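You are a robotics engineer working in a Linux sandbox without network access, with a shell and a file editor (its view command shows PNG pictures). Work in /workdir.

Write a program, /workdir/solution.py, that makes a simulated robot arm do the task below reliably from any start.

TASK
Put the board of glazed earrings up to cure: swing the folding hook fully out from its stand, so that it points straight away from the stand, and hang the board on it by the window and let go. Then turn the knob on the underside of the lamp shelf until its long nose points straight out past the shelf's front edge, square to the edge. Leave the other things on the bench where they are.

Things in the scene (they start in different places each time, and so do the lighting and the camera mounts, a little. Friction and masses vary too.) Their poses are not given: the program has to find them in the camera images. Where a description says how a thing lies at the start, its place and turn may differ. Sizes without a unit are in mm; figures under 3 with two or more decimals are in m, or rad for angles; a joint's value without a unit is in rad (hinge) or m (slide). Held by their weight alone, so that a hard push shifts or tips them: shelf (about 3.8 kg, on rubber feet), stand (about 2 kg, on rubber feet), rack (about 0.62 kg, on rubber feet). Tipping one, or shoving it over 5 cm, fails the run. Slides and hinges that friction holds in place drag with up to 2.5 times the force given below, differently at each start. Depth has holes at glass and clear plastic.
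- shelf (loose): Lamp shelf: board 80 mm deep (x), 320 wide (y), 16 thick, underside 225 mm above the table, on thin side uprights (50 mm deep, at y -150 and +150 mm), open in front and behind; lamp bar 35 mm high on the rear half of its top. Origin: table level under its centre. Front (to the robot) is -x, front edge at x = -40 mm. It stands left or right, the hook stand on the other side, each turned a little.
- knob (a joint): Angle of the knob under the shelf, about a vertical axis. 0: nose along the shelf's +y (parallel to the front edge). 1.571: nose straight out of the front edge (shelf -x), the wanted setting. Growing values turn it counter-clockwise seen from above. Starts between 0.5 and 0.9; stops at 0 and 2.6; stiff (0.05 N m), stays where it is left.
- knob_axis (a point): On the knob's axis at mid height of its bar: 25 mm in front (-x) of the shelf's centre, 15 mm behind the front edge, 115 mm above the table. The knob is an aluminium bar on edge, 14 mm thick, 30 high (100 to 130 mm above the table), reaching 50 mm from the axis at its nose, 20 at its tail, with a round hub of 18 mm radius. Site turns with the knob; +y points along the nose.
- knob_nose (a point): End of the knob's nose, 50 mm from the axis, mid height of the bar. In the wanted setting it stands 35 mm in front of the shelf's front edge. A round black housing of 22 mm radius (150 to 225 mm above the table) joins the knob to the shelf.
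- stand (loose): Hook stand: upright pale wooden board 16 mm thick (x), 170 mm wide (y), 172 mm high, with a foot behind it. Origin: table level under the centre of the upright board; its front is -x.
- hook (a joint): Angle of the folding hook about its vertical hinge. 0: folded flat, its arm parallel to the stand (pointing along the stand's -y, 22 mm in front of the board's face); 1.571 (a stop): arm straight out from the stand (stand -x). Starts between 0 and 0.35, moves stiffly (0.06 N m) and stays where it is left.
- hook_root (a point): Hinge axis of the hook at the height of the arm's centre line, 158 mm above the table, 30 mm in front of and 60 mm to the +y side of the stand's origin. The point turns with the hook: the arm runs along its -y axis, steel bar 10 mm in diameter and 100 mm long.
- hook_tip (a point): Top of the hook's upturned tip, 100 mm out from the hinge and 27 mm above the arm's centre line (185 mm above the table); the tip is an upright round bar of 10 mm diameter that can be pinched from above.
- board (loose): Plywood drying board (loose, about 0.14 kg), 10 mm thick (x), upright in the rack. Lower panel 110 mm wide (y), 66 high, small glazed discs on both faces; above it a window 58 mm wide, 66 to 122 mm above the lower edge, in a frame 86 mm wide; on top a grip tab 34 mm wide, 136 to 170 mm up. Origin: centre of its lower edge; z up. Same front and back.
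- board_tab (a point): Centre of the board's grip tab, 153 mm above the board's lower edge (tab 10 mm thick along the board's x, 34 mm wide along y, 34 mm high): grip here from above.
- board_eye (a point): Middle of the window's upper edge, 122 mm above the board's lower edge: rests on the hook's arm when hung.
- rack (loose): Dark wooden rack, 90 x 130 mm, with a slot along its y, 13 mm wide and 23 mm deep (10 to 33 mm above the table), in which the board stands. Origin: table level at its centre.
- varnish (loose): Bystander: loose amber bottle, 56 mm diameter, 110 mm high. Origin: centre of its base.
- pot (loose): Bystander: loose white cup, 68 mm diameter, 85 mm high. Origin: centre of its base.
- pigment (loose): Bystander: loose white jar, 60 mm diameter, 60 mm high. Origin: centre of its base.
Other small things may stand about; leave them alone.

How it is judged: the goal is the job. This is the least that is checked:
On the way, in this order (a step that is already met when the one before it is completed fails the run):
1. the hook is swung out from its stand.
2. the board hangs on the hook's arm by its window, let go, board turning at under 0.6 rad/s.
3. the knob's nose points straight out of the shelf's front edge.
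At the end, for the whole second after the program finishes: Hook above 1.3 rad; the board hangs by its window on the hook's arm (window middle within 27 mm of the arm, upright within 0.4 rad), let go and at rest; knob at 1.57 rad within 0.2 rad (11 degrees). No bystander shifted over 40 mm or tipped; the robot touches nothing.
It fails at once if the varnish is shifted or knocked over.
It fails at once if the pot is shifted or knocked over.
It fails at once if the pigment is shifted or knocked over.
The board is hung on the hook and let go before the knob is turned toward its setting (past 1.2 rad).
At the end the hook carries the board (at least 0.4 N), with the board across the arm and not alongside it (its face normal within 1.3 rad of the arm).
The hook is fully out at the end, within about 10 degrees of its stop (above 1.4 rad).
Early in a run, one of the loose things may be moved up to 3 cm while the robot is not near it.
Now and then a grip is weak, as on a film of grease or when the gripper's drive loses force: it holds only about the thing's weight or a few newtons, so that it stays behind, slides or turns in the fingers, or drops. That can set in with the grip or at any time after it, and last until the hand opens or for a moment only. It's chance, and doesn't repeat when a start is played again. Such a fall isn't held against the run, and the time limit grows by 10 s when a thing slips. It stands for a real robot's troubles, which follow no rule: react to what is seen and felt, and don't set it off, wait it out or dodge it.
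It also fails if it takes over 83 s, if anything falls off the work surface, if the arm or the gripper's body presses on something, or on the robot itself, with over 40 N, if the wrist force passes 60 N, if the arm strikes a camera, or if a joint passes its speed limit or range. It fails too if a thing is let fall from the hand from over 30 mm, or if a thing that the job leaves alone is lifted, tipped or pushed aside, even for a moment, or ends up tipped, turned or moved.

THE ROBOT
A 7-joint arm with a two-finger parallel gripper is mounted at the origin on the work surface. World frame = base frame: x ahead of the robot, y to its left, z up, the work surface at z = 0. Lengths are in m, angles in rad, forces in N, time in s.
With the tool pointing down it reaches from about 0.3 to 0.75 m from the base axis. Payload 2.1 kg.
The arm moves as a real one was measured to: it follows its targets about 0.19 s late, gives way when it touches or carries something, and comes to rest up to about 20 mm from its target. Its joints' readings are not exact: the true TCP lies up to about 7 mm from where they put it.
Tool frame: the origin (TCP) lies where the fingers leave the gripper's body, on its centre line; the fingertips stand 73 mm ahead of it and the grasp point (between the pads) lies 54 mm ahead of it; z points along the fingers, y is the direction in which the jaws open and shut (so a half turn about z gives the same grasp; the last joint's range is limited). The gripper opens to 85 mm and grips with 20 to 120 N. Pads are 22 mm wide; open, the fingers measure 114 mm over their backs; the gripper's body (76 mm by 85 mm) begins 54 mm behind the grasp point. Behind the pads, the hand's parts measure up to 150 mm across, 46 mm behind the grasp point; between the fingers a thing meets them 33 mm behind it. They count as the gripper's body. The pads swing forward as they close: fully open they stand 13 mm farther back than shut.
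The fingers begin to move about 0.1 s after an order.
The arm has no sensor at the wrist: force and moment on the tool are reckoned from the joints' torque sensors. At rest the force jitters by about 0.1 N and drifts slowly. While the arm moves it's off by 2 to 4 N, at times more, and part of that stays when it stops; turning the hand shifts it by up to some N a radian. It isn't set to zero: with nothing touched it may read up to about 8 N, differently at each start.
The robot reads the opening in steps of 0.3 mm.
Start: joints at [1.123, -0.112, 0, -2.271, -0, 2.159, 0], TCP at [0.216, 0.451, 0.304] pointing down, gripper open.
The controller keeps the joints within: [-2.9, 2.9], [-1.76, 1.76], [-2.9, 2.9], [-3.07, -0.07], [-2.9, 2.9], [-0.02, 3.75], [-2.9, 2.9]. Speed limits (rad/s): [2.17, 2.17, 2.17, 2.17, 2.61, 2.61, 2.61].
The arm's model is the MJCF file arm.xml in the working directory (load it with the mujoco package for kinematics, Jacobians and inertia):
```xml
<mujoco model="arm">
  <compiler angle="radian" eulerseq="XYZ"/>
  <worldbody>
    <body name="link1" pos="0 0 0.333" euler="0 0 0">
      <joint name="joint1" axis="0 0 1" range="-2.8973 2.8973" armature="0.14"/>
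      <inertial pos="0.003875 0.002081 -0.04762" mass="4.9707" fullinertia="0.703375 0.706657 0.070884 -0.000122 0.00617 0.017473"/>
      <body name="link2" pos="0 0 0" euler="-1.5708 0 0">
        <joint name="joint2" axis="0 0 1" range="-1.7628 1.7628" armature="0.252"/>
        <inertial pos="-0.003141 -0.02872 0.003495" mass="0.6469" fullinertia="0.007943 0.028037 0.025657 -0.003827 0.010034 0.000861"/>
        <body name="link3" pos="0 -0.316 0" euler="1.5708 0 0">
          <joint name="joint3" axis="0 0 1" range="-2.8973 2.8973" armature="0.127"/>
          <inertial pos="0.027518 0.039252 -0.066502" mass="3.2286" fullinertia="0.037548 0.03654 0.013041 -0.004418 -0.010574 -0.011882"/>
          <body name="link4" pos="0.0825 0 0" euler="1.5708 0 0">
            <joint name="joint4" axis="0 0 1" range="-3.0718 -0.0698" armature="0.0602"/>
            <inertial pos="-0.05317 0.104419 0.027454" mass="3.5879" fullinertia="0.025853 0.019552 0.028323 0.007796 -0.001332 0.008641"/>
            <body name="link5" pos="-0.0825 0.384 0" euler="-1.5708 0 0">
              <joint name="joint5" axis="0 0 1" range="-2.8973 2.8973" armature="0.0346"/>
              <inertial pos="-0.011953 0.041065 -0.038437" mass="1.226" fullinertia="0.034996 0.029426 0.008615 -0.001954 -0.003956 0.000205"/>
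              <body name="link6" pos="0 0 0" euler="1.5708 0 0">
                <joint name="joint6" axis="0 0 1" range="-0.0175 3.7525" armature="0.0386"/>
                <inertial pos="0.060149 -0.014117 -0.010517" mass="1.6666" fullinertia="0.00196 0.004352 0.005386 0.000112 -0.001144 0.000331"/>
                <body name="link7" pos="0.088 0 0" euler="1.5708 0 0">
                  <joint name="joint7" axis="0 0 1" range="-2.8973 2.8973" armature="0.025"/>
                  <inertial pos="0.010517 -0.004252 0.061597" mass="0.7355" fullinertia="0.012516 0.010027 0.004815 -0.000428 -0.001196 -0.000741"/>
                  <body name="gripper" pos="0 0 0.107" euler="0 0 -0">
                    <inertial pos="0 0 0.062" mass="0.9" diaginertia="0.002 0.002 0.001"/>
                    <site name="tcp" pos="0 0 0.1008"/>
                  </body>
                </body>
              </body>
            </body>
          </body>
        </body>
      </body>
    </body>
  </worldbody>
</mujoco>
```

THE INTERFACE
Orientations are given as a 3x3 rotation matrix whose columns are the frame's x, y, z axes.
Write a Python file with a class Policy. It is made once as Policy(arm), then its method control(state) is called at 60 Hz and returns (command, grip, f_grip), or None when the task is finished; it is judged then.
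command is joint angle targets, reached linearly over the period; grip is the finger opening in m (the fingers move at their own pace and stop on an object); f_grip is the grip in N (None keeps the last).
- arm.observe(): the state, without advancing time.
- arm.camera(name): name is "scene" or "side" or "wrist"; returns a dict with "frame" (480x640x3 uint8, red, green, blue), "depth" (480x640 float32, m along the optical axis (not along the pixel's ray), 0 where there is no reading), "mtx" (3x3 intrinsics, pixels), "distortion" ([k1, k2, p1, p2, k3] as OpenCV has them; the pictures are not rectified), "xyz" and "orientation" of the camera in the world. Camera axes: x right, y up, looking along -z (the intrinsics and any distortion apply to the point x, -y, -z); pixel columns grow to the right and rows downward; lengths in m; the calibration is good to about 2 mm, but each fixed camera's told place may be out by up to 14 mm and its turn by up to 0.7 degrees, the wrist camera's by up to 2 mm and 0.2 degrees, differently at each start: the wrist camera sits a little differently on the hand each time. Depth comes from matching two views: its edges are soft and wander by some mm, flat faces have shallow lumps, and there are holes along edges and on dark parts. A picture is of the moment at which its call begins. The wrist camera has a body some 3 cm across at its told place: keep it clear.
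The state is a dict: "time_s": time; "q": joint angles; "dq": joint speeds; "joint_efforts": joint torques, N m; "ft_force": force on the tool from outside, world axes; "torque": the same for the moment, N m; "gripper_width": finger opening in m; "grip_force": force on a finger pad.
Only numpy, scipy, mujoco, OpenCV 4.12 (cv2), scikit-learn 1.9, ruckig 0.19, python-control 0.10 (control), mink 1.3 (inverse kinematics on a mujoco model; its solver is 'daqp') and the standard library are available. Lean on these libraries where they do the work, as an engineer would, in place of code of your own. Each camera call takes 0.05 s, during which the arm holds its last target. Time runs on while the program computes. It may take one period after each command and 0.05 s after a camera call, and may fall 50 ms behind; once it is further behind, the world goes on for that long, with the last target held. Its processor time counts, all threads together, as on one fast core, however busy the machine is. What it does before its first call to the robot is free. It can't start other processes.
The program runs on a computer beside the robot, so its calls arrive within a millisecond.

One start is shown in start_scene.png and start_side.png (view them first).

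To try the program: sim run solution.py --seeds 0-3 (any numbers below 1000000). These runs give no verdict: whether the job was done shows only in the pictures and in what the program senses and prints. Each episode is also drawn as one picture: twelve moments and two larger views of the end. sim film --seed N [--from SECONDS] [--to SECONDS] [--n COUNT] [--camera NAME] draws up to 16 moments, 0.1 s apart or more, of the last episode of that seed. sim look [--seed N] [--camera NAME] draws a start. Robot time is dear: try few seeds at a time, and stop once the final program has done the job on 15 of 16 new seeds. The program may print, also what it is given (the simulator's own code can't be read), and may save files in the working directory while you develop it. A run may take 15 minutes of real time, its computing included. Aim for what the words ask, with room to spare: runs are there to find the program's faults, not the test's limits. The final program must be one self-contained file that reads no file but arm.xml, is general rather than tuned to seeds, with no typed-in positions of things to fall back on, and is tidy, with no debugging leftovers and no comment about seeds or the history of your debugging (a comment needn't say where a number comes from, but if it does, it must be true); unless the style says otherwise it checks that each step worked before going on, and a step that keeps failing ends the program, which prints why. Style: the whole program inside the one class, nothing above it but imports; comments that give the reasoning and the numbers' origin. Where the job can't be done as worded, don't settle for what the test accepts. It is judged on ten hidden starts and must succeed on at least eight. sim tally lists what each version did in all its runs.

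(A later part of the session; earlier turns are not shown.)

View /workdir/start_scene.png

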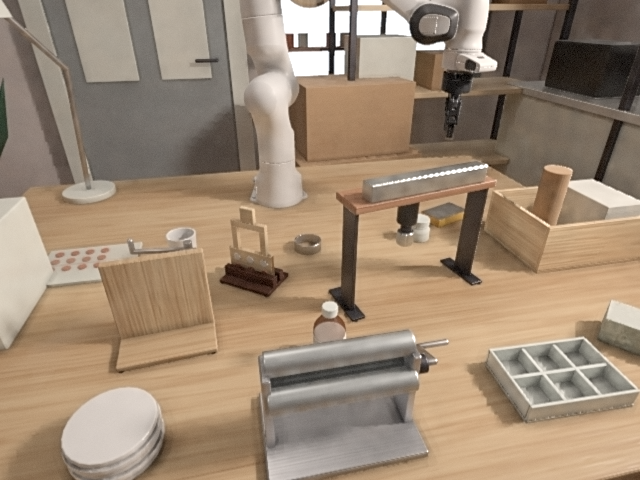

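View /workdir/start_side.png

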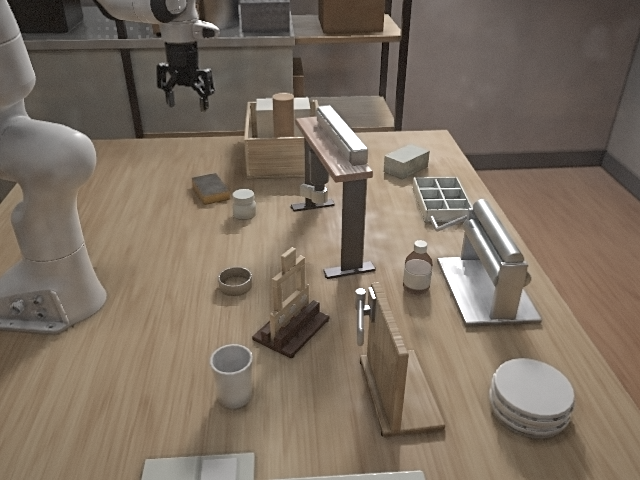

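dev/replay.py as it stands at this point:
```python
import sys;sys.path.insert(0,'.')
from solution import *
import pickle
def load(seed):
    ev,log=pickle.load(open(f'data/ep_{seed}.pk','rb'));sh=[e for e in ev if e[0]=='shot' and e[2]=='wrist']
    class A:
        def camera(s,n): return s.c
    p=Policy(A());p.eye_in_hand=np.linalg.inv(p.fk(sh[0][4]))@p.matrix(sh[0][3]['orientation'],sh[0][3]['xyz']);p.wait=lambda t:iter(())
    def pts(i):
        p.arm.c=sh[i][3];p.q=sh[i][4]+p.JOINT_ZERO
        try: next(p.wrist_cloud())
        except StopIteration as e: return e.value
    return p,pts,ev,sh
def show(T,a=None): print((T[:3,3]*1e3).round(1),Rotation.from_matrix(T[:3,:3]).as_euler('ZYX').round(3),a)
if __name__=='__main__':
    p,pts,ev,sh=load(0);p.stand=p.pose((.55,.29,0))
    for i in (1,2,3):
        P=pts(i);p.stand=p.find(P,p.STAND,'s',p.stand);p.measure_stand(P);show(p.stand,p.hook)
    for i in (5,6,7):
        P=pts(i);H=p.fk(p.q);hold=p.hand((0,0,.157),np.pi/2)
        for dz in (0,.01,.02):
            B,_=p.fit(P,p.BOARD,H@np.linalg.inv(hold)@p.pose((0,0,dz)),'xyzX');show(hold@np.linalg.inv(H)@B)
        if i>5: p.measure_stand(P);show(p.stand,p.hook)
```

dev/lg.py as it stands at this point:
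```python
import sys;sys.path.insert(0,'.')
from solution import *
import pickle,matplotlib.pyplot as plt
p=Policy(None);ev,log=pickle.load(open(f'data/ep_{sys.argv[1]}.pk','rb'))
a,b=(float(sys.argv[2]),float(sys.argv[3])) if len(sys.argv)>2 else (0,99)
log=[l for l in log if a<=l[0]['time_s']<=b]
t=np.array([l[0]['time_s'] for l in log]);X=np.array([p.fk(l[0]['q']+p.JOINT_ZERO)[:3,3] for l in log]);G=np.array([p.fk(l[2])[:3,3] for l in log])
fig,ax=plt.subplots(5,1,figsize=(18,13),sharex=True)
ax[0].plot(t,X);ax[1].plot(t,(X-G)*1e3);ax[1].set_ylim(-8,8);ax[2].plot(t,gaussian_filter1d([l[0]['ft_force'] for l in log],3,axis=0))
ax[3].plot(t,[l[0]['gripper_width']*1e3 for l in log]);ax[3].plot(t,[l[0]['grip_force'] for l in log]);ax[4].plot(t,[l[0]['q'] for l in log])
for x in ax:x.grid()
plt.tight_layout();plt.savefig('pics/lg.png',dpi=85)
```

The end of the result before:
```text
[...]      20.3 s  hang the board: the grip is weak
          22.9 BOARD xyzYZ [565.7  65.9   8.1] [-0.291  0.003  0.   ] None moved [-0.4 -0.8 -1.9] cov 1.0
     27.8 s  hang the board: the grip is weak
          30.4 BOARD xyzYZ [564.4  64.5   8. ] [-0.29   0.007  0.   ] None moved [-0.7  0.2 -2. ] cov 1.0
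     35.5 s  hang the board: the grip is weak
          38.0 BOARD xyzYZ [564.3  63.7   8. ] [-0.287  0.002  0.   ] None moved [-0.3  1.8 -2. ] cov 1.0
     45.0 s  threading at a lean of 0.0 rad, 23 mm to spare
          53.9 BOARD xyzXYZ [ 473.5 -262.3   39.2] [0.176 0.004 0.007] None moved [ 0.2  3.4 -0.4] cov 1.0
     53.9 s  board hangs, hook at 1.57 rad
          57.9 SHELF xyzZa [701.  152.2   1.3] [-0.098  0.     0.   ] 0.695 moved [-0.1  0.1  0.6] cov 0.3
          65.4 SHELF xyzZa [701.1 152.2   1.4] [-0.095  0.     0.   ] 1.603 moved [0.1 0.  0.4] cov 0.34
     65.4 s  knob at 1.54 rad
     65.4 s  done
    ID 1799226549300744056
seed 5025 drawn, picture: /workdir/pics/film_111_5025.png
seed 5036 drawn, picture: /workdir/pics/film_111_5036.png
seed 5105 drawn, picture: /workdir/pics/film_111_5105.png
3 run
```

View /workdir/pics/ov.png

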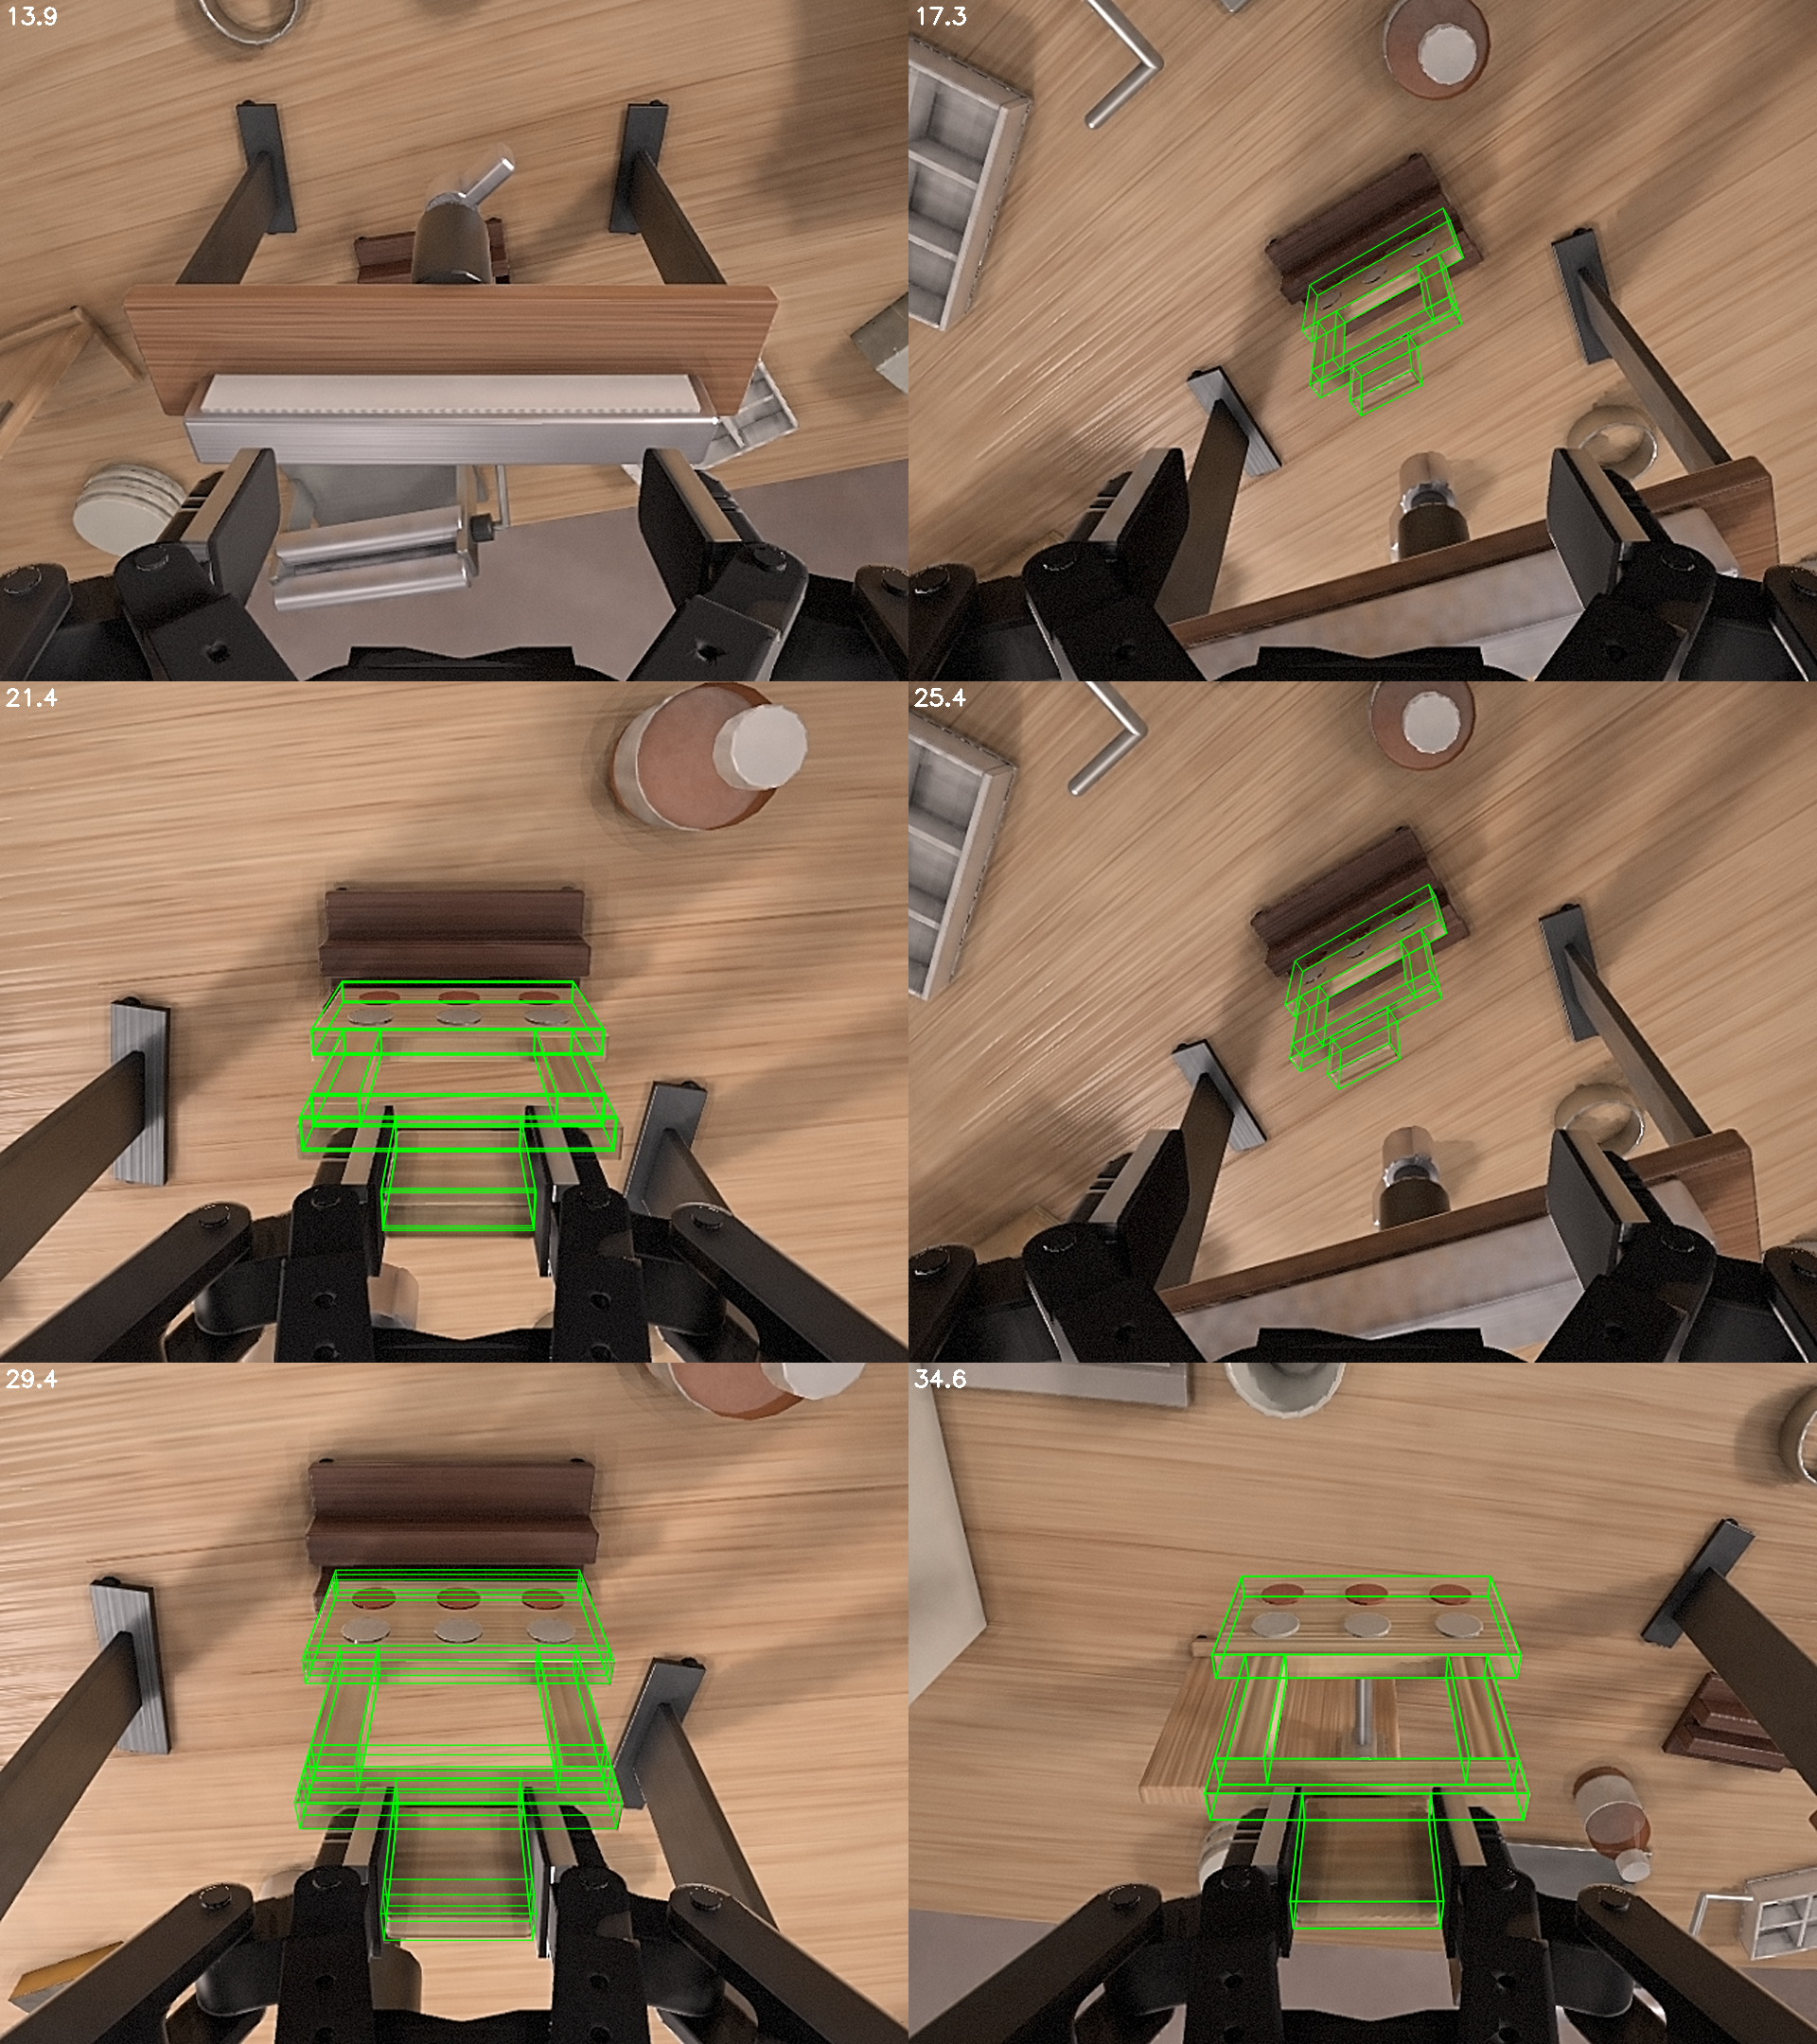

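```bash
cd /workdir && cat > dev/t_w.py <<'E'
import sys;sys.path.insert(0,'dev')
from replay import *
np.set_printoptions(precision=1,suppress=True,linewidth=200)
for seed in sys.argv[1:]:
    p,pts,ev,sh=load(seed);_,log=pickle.load(open(f'data/ep_{seed}.pk','rb'));T=np.array([l[0]['time_s'] for l in log])
    F=[e for e in ev if e[0]=='fit' and e[2]=='BOARD'];ts=sorted({e[1] for e in F});rack=None
    for t in ts:
        f=[e for e in F if e[1]==t];l=log[min(np.searchsorted(T,t),len(log)-1)][0]
        if l['gripper_width']>.06: rack=f[-1][3][0];t0=t;continue
        if rack is None: continue
        # hand at the moment of the grip
        i=next(i for i in range(np.searchsorted(T,t0),len(log)) if log[i][0]['grip_force']>15);H0=p.fk(log[i-8][2]);hold=np.linalg.inv(rack)@H0
        H=f[0][4]@np.linalg.inv(p.eye_in_hand);seen=f[0][5];eye=f[0][4][:3,3]
        hits=[np.sum(p.distance(p.BOARD,e[3][0],seen,eye=eye)<.0015) for e in f];B=f[np.argmax(hits)][3][0];D=hold@np.linalg.inv(H)@B
        print(seed,round(t,1),'w',round(l['gripper_width']*1e3),'slant',np.arccos(-hold[2,2]).round(2),'origin',D[:3,3]*1e3,'tab',((D@(0,0,.153,1))[:3]-(0,0,.153))*1e3,'rot mrad',Rotation.from_matrix(D[:3,:3]).as_rotvec()*1e3,hits)
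E
python dev/t_w.py 2001 5078 5053 5025 5036 5105 2005; python dev/lg.py 5025 17 28 >/dev/null
```

View /workdir/pics/lg.png

View /workdir/pics/film_111_5025.png

```text
2001 21.4 w 32 slant 0.0 origin [ 1.  -0.  -6.5] tab [-0.   0.  -6.5] rot mrad [-0.6 -6.3 -0.6] [np.int64(1341), np.int64(1312), np.int64(1289)]
2001 29.4 w 32 slant 0.3 origin [-0.2 -0.   0.1] tab [-0.4  0.1  0.1] rot mrad [-0.8 -1.7 -0.9] [np.int64(2756), np.int64(2386), np.int64(2230)]
2001 34.6 w 32 slant 0.3 origin [ 0.3 -0.  -2.5] tab [ 0.3  0.1 -2.5] rot mrad [   0.1    1.2 3140.7] [np.int64(2641), np.int64(2641), np.int64(2641)]
2001 36.3 w 32 slant 0.3 origin [ 0.3 -0.  -2.1] tab [ 0.3  0.1 -2.1] rot mrad [  -0.5    1.2 3140.7] [np.int64(2856), np.int64(2856), np.int64(2856)]
2001 38.0 w 32 slant 0.3 origin [ 0.2 -0.  -2.1] tab [ 0.4  0.1 -2.1] rot mrad [   1.5    1.2 3140.7] [np.int64(2555), np.int64(2555), np.int64(2555)]
5078 23.4 w 33 slant 0.0 origin [ 3.1 -0.  -0.6] tab [ 1.1 -0.  -0.6] rot mrad [  0.1 -12.7  -0. ] [np.int64(1460), np.int64(1384), np.int64(1326)]
5078 29.1 w 33 slant 0.0 origin [ 2.7 -0.   2.2] tab [ 1.6 -0.   2.2] rot mrad [ -11.7   -0.1 3141.6] [np.int64(1617), np.int64(1617), np.int64(1618)]
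5078 30.9 w 33 slant 0.0 origin [ 2.8 -0.   2.3] tab [ 1.5 -0.   2.3] rot mrad [ -13.5   -0.1 3141.6] [np.int64(1599), np.int64(1599), np.int64(1599)]
5078 32.6 w 33 slant 0.0 origin [ 2.6 -0.   2.3] tab [ 1.6 -0.   2.3] rot mrad [ -10.3   -0.1 3141.6] [np.int64(1429), np.int64(1429), np.int64(1429)]
5053 19.1 w 31 slant 0.3 origin [ 0.4 -0.  -1.2] tab [ 0.6 -0.  -1.2] rot mrad [-0.  1. -0.] [np.int64(2771), np.int64(2351), np.int64(2269)]
5053 23.2 w 31 slant 0.3 origin [ 0.4 -0.  -0.6] tab [ 0.8 -0.  -0.6] rot mrad [-0.  3. -0.] [np.int64(2677), np.int64(2677), np.int64(2677)]
5053 24.9 w 31 slant 0.3 origin [ 0.4 -0.  -0.9] tab [ 0.7 -0.  -0.9] rot mrad [-0.  2. -0.] [np.int64(2685), np.int64(2685), np.int64(2685)]
5053 26.6 w 31 slant 0.3 origin [ 0.5 -0.  -0.9] tab [ 0.5 -0.  -0.9] rot mrad [-0.  -0.1 -0. ] [np.int64(2400), np.int64(2400), np.int64(2400)]
5025 24.7 w 9 slant 0.7 origin [ 0.   5.3 -1.4] tab [ 0.   3.7 -1.4] rot mrad [10.8  0.   0. ] [np.int64(264), np.int64(264), np.int64(264)]
5025 33.6 w 9 slant 0.9 origin [-0.   3.   0.9] tab [-0.   1.9  0.9] rot mrad [ 7.8 -0.  -0. ] [np.int64(179), np.int64(179), np.int64(135)]
5025 38.4 w 9 slant 0.9 origin [-0.   2.7  0.8] tab [-0.   2.   0.8] rot mrad [ 4.4 -0.  -0. ] [np.int64(202), np.int64(202), np.int64(169)]
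5025 39.9 w 9 slant 0.9 origin [-0.   2.5  0.6] tab [-0.   1.8  0.6] rot mrad [ 4.8 -0.  -0. ] [np.int64(195), np.int64(195), np.int64(158)]
5025 41.7 w 9 slant 0.9 origin [-0.   2.5  0.7] tab [-0.   1.6  0.7] rot mrad [ 6.2 -0.  -0. ] [np.int64(185), np.int64(185), np.int64(146)]
5036 19.9 w 32 slant 0.0 origin [-1.3  0.  -7.1] tab [ 0.8  0.  -7.1] rot mrad [-0.  14.2 -0. ] [np.int64(1250), np.int64(1244), np.int64(864)]
5036 27.5 w 32 slant 0.0 origin [-1.2  0.  -7.4] tab [ 0.3  0.  -7.4] rot mrad [-0. 10.  0.] [np.int64(1279), np.int64(1274), np.int64(920)]
5036 35.1 w 32 slant 0.0 origin [-1.3  0.  -7.7] tab [ 0.3  0.  -7.7] rot mrad [-0.  10.4  0. ] [np.int64(1260), np.int64(1262), np.int64(775)]
5036 42.7 w 32 slant 0.0 origin [-1.3  0.  -7.5] tab [ 0.2  0.  -7.5] rot mrad [-0.   9.5  0. ] [np.int64(1317), np.int64(1310), np.int64(1071)]
5036 50.3 w 32 slant 0.0 origin [-1.2  0.  -7.4] tab [ 1.2  0.  -7.4] rot mrad [-0.  15.8 -0. ] [np.int64(1305), np.int64(1302), np.int64(924)]
5105 19.0 w 32 slant 0.0 origin [-1.6 -0.  -7.8] tab [ 0.1 -0.  -7.8] rot mrad [ 0.  10.6 -0. ] [np.int64(1320), np.int64(1308), np.int64(1156)]
5105 26.7 w 32 slant 0.0 origin [-1.5 -0.  -7.9] tab [ 0.2 -0.  -7.9] rot mrad [ 0.  11.7  0. ] [np.int64(1335), np.int64(1328), np.int64(873)]
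5105 34.2 w 32 slant 0.0 origin [-1.4 -0.  -7.9] tab [ 0.1 -0.  -7.9] rot mrad [ 0.   9.6 -0. ] [np.int64(1395), np.int64(1369), np.int64(942)]
5105 42.7 w 9 slant 0.0 origin [-0.  -2.5 -0.7] tab [-0.  -3.3 -0.7] rot mrad [ 5.2 -0.   0. ] [np.int64(180), np.int64(180), np.int64(180)]
5105 45.1 w 9 slant 0.0 origin [-0.  -2.8 -0.4] tab [-0.  -3.1 -0.4] rot mrad [ 1.6 -0.  -0. ] [np.int64(167), np.int64(167), np.int64(167)]
5105 46.7 w 9 slant 0.0 origin [-0.  -2.3 -0.5] tab [-0.  -3.2 -0.5] rot mrad [ 5.9 -0.   0. ] [np.int64(178), np.int64(178), np.int64(178)]
5105 48.6 w 9 slant 0.0 origin [-0.  -3.  -0.1] tab [-0.  -3.1 -0.1] rot mrad [ 0.8 -0.  -0. ] [np.int64(183), np.int64(183), np.int64(183)]
2005 19.1 w 9 slant 0.0 origin [-0.  -4.5 -1.3] tab [-0.  -3.6 -1.3] rot mrad [-6.2 -0.   0. ] [np.int64(176), np.int64(176), np.int64(176)]
2005 21.2 w 9 slant 0.0 origin [-0.  -4.8 -1.1] tab [-0.  -3.7 -1.1] rot mrad [-7.6 -0.   0. ] [np.int64(185), np.int64(185), np.int64(185)]
2005 22.8 w 9 slant 0.0 origin [-0.  -4.7 -0.8] tab [-0.  -3.6 -0.8] rot mrad [-7.3 -0.   0. ] [np.int64(181), np.int64(181), np.int64(181)]
2005 24.6 w 9 slant 0.0 origin [-0.  -4.9 -1.2] tab [-0.  -3.3 -1.2] rot mrad [-10.4  -0.    0. ] [np.int64(178), np.int64(178), np.int64(178)]
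```

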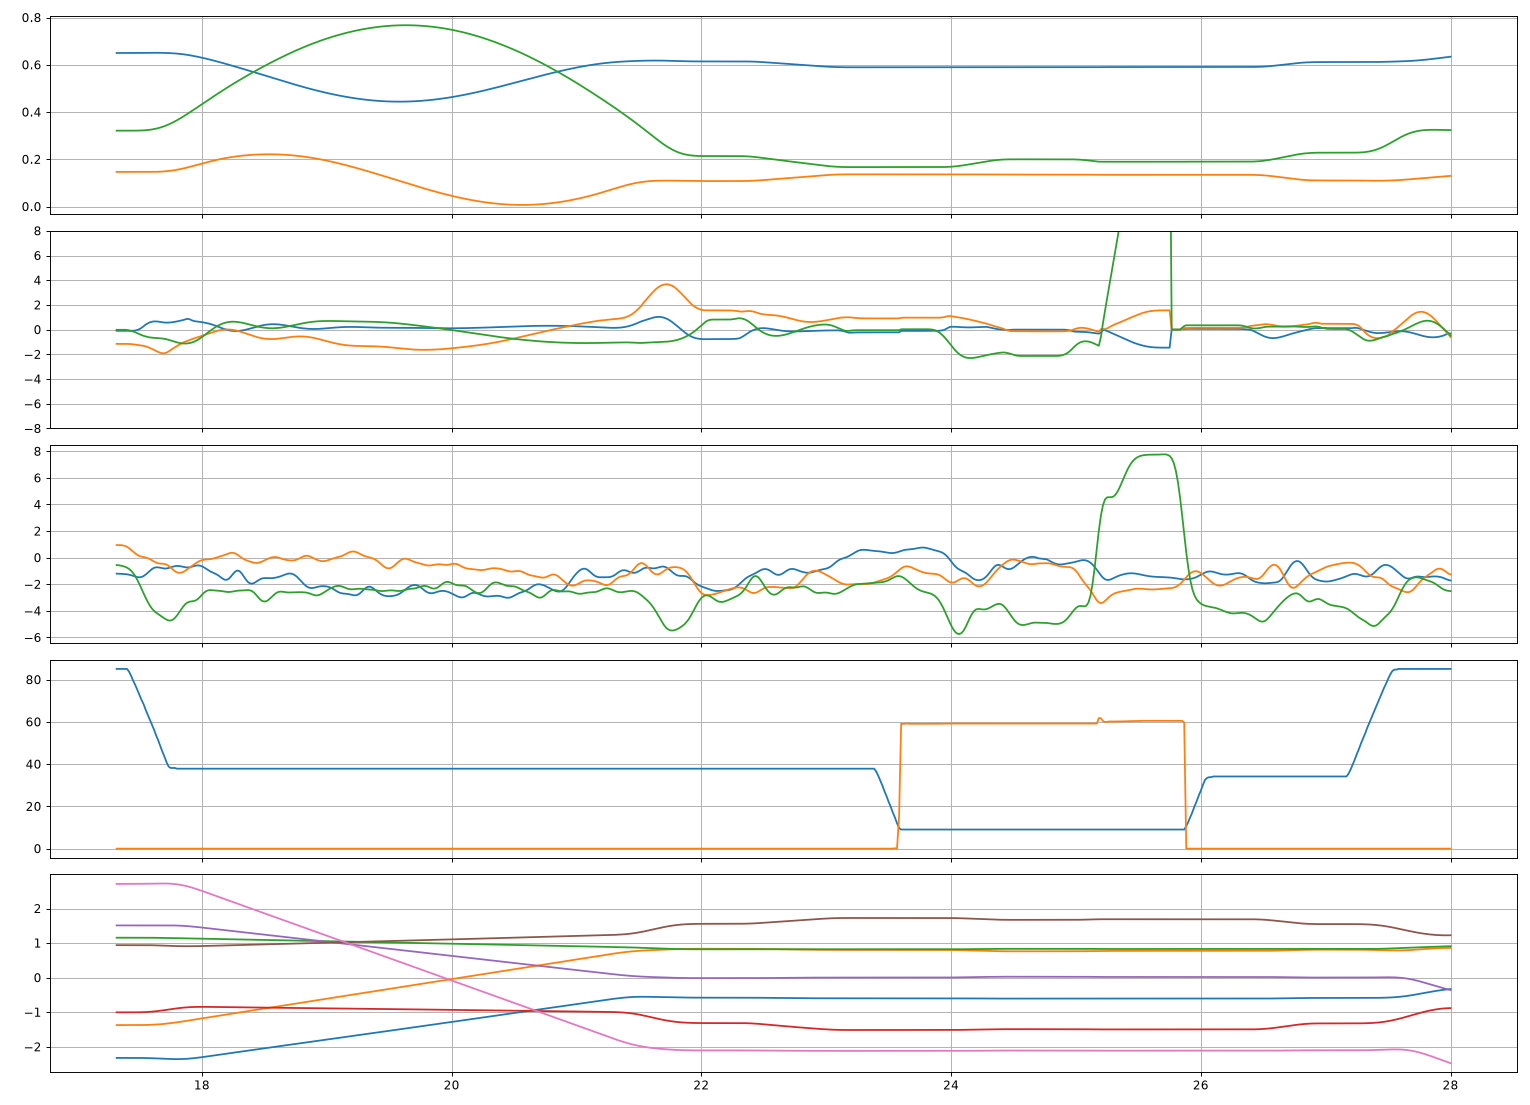

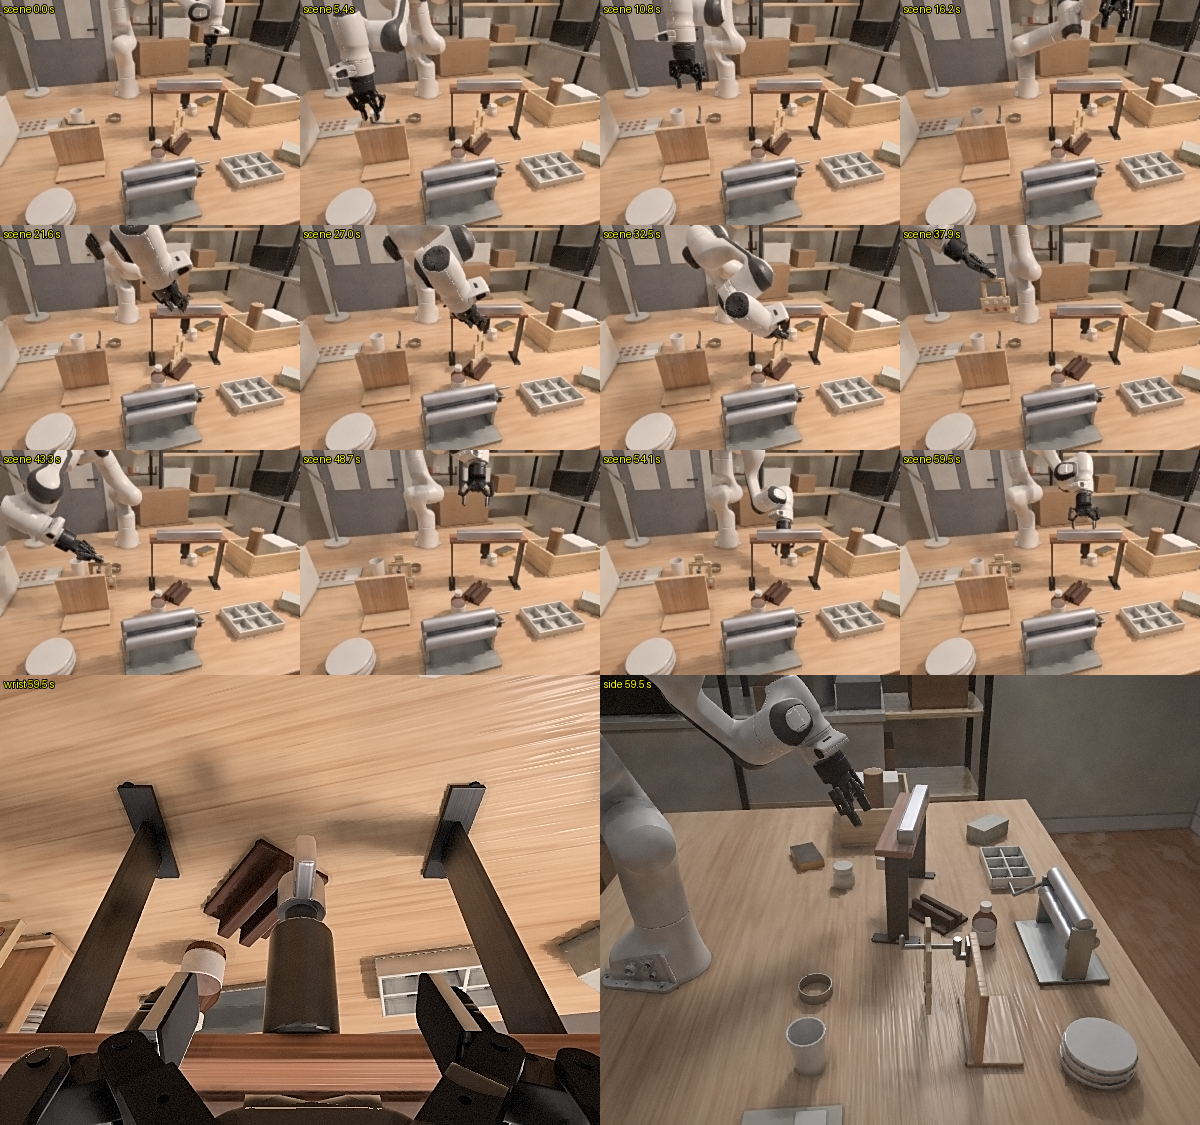

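```bash
cd /workdir && python dev/t_w.py 1 5 16 0 2 3 4 6 7 1004 1005 2>&1 | awk '{k=$1; c[k]++; if (c[k]<=(k==1||k==5||k==16?3:1)) print}' | cut -c1-130; cat > dev/t_p.py <<'E'
import sys;sys.path.insert(0,'dev')
from replay import *
import matplotlib;matplotlib.use('Agg');import matplotlib.pyplot as plt
fig,ax=plt.subplots(2,3,figsize=(15,12))
for k,(seed,t) in enumerate(((5036,19.9),(5078,23.4),(2001,29.4))):
    p,pts,ev,sh=load(seed);f=[e for e in ev if e[0]=='fit' and abs(e[1]-t)<.06][0];P=p.apply(np.linalg.inv(f[3][0]),f[5])*1e3;P=P[(abs(P[:,0])<30)&(abs(P[:,1])<70)&(P[:,2]>-20)]
    for a,i in zip(ax[:,k],(0,1)):
        a.plot(P[:,i],P[:,2],'.',ms=2);a.set_aspect('equal')
        for b in p.BOARD['body']: a.add_patch(plt.Rectangle((b[i]-b[3+i],b[2]-b[5]),2*b[3+i],2*b[5],fill=False,color='r'))
plt.tight_layout();plt.savefig('pics/m.png',dpi=90)
E
python dev/t_p.py
```

View /workdir/pics/m.png

```text
1 25.5 w 9 slant 0.0 origin [-0.  -0.7 -0.3] tab [-0.  -1.2 -0.3] rot mrad [ 3. -0. -0.] [np.int64(224), np.int64(224), np.int64(2
1 27.5 w 9 slant 0.0 origin [-0.  -1.1 -0.6] tab [-0.  -1.2 -0.6] rot mrad [ 0.3 -0.  -0. ] [np.int64(185), np.int64(185), np.int6
1 28.8 w 9 slant 0.0 origin [-0.  -1.  -0.5] tab [-0.  -1.2 -0.5] rot mrad [ 1.2 -0.  -0. ] [np.int64(212), np.int64(212), np.int6
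5 18.4 w 10 slant 0.0 origin [ -0.   -1.9 -20.8] tab [ -0.   -1.7 -20.8] rot mrad [-0.7 -0.  -0. ] [np.int64(41), np.int64(137), n
5 27.1 w 9 slant 0.0 origin [-0.  -0.1 -0.1] tab [-0.   0.4 -0.1] rot mrad [-3.2 -0.  -0. ] [np.int64(216), np.int64(216), np.int6
5 29.3 w 9 slant 0.0 origin [-0.  -0.1 -0.4] tab [-0.   0.2 -0.4] rot mrad [-2. -0. -0.] [np.int64(199), np.int64(199), np.int64(1
16 17.1 w 8 slant 0.0 origin [ -0.   -0.3 -24.2] tab [ -0.    0.1 -24.2] rot mrad [-2.6 -0.  -0. ] [np.int64(164), np.int64(164), 
16 25.5 w 9 slant 0.0 origin [ -0.    1.6 -33.3] tab [ -0.    1.9 -33.3] rot mrad [-1.9 -0.  -0. ] [np.int64(45), np.int64(141), n
16 33.7 w 9 slant 0.0 origin [-0.   0.8 -0.4] tab [-0.   0.6 -0.4] rot mrad [ 1.1 -0.   0. ] [np.int64(217), np.int64(217), np.int
0 21.6 w 9 slant 0.0 origin [-2.3 22.9  7.2] tab [-2.3 -1.8  5.2] rot mrad [162.  -0.   0.] [np.int64(123)]
2 16.6 w 9 slant 0.0 origin [-0.  -1.3 -1.1] tab [-0.  -1.2 -1.1] rot mrad [-0.5 -0.  -0. ] [np.int64(213), np.int64(213), np.int6
3 17.7 w 9 slant 0.0 origin [-0.  -1.3 -0.1] tab [-0.  -1.8 -0.1] rot mrad [ 3.2 -0.   0. ] [np.int64(224), np.int64(224), np.int6
4 17.2 w 9 slant 0.0 origin [-0.  -2.2 -0.4] tab [-0.  -2.4 -0.4] rot mrad [ 1.1 -0.  -0. ] [np.int64(227), np.int64(227), np.int6
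6 16.6 w 9 slant 0.0 origin [-0.  -2.6  0.2] tab [-0.  -3.1  0.2] rot mrad [ 3.4 -0.   0. ] [np.int64(193), np.int64(193), np.int6
7 17.9 w 9 slant 0.0 origin [-0.  -2.3 -0.6] tab [-0.  -2.1 -0.6] rot mrad [-1.1 -0.   0. ] [np.int64(250), np.int64(250), np.int6
1004 16.4 w 9 slant 0.0 origin [-0.  -0.9 -0.9] tab [-0.  -1.5 -0.9] rot mrad [ 3.6 -0.   0. ] [np.int64(229), np.int64(229), np.i
1005 16.7 w 9 slant 0.0 origin [-0.  -3.1 -0.6] tab [-0.  -2.4 -0.7] rot mrad [-4.2 -0.  -0. ] [np.int64(217), np.int64(217), np.i
```

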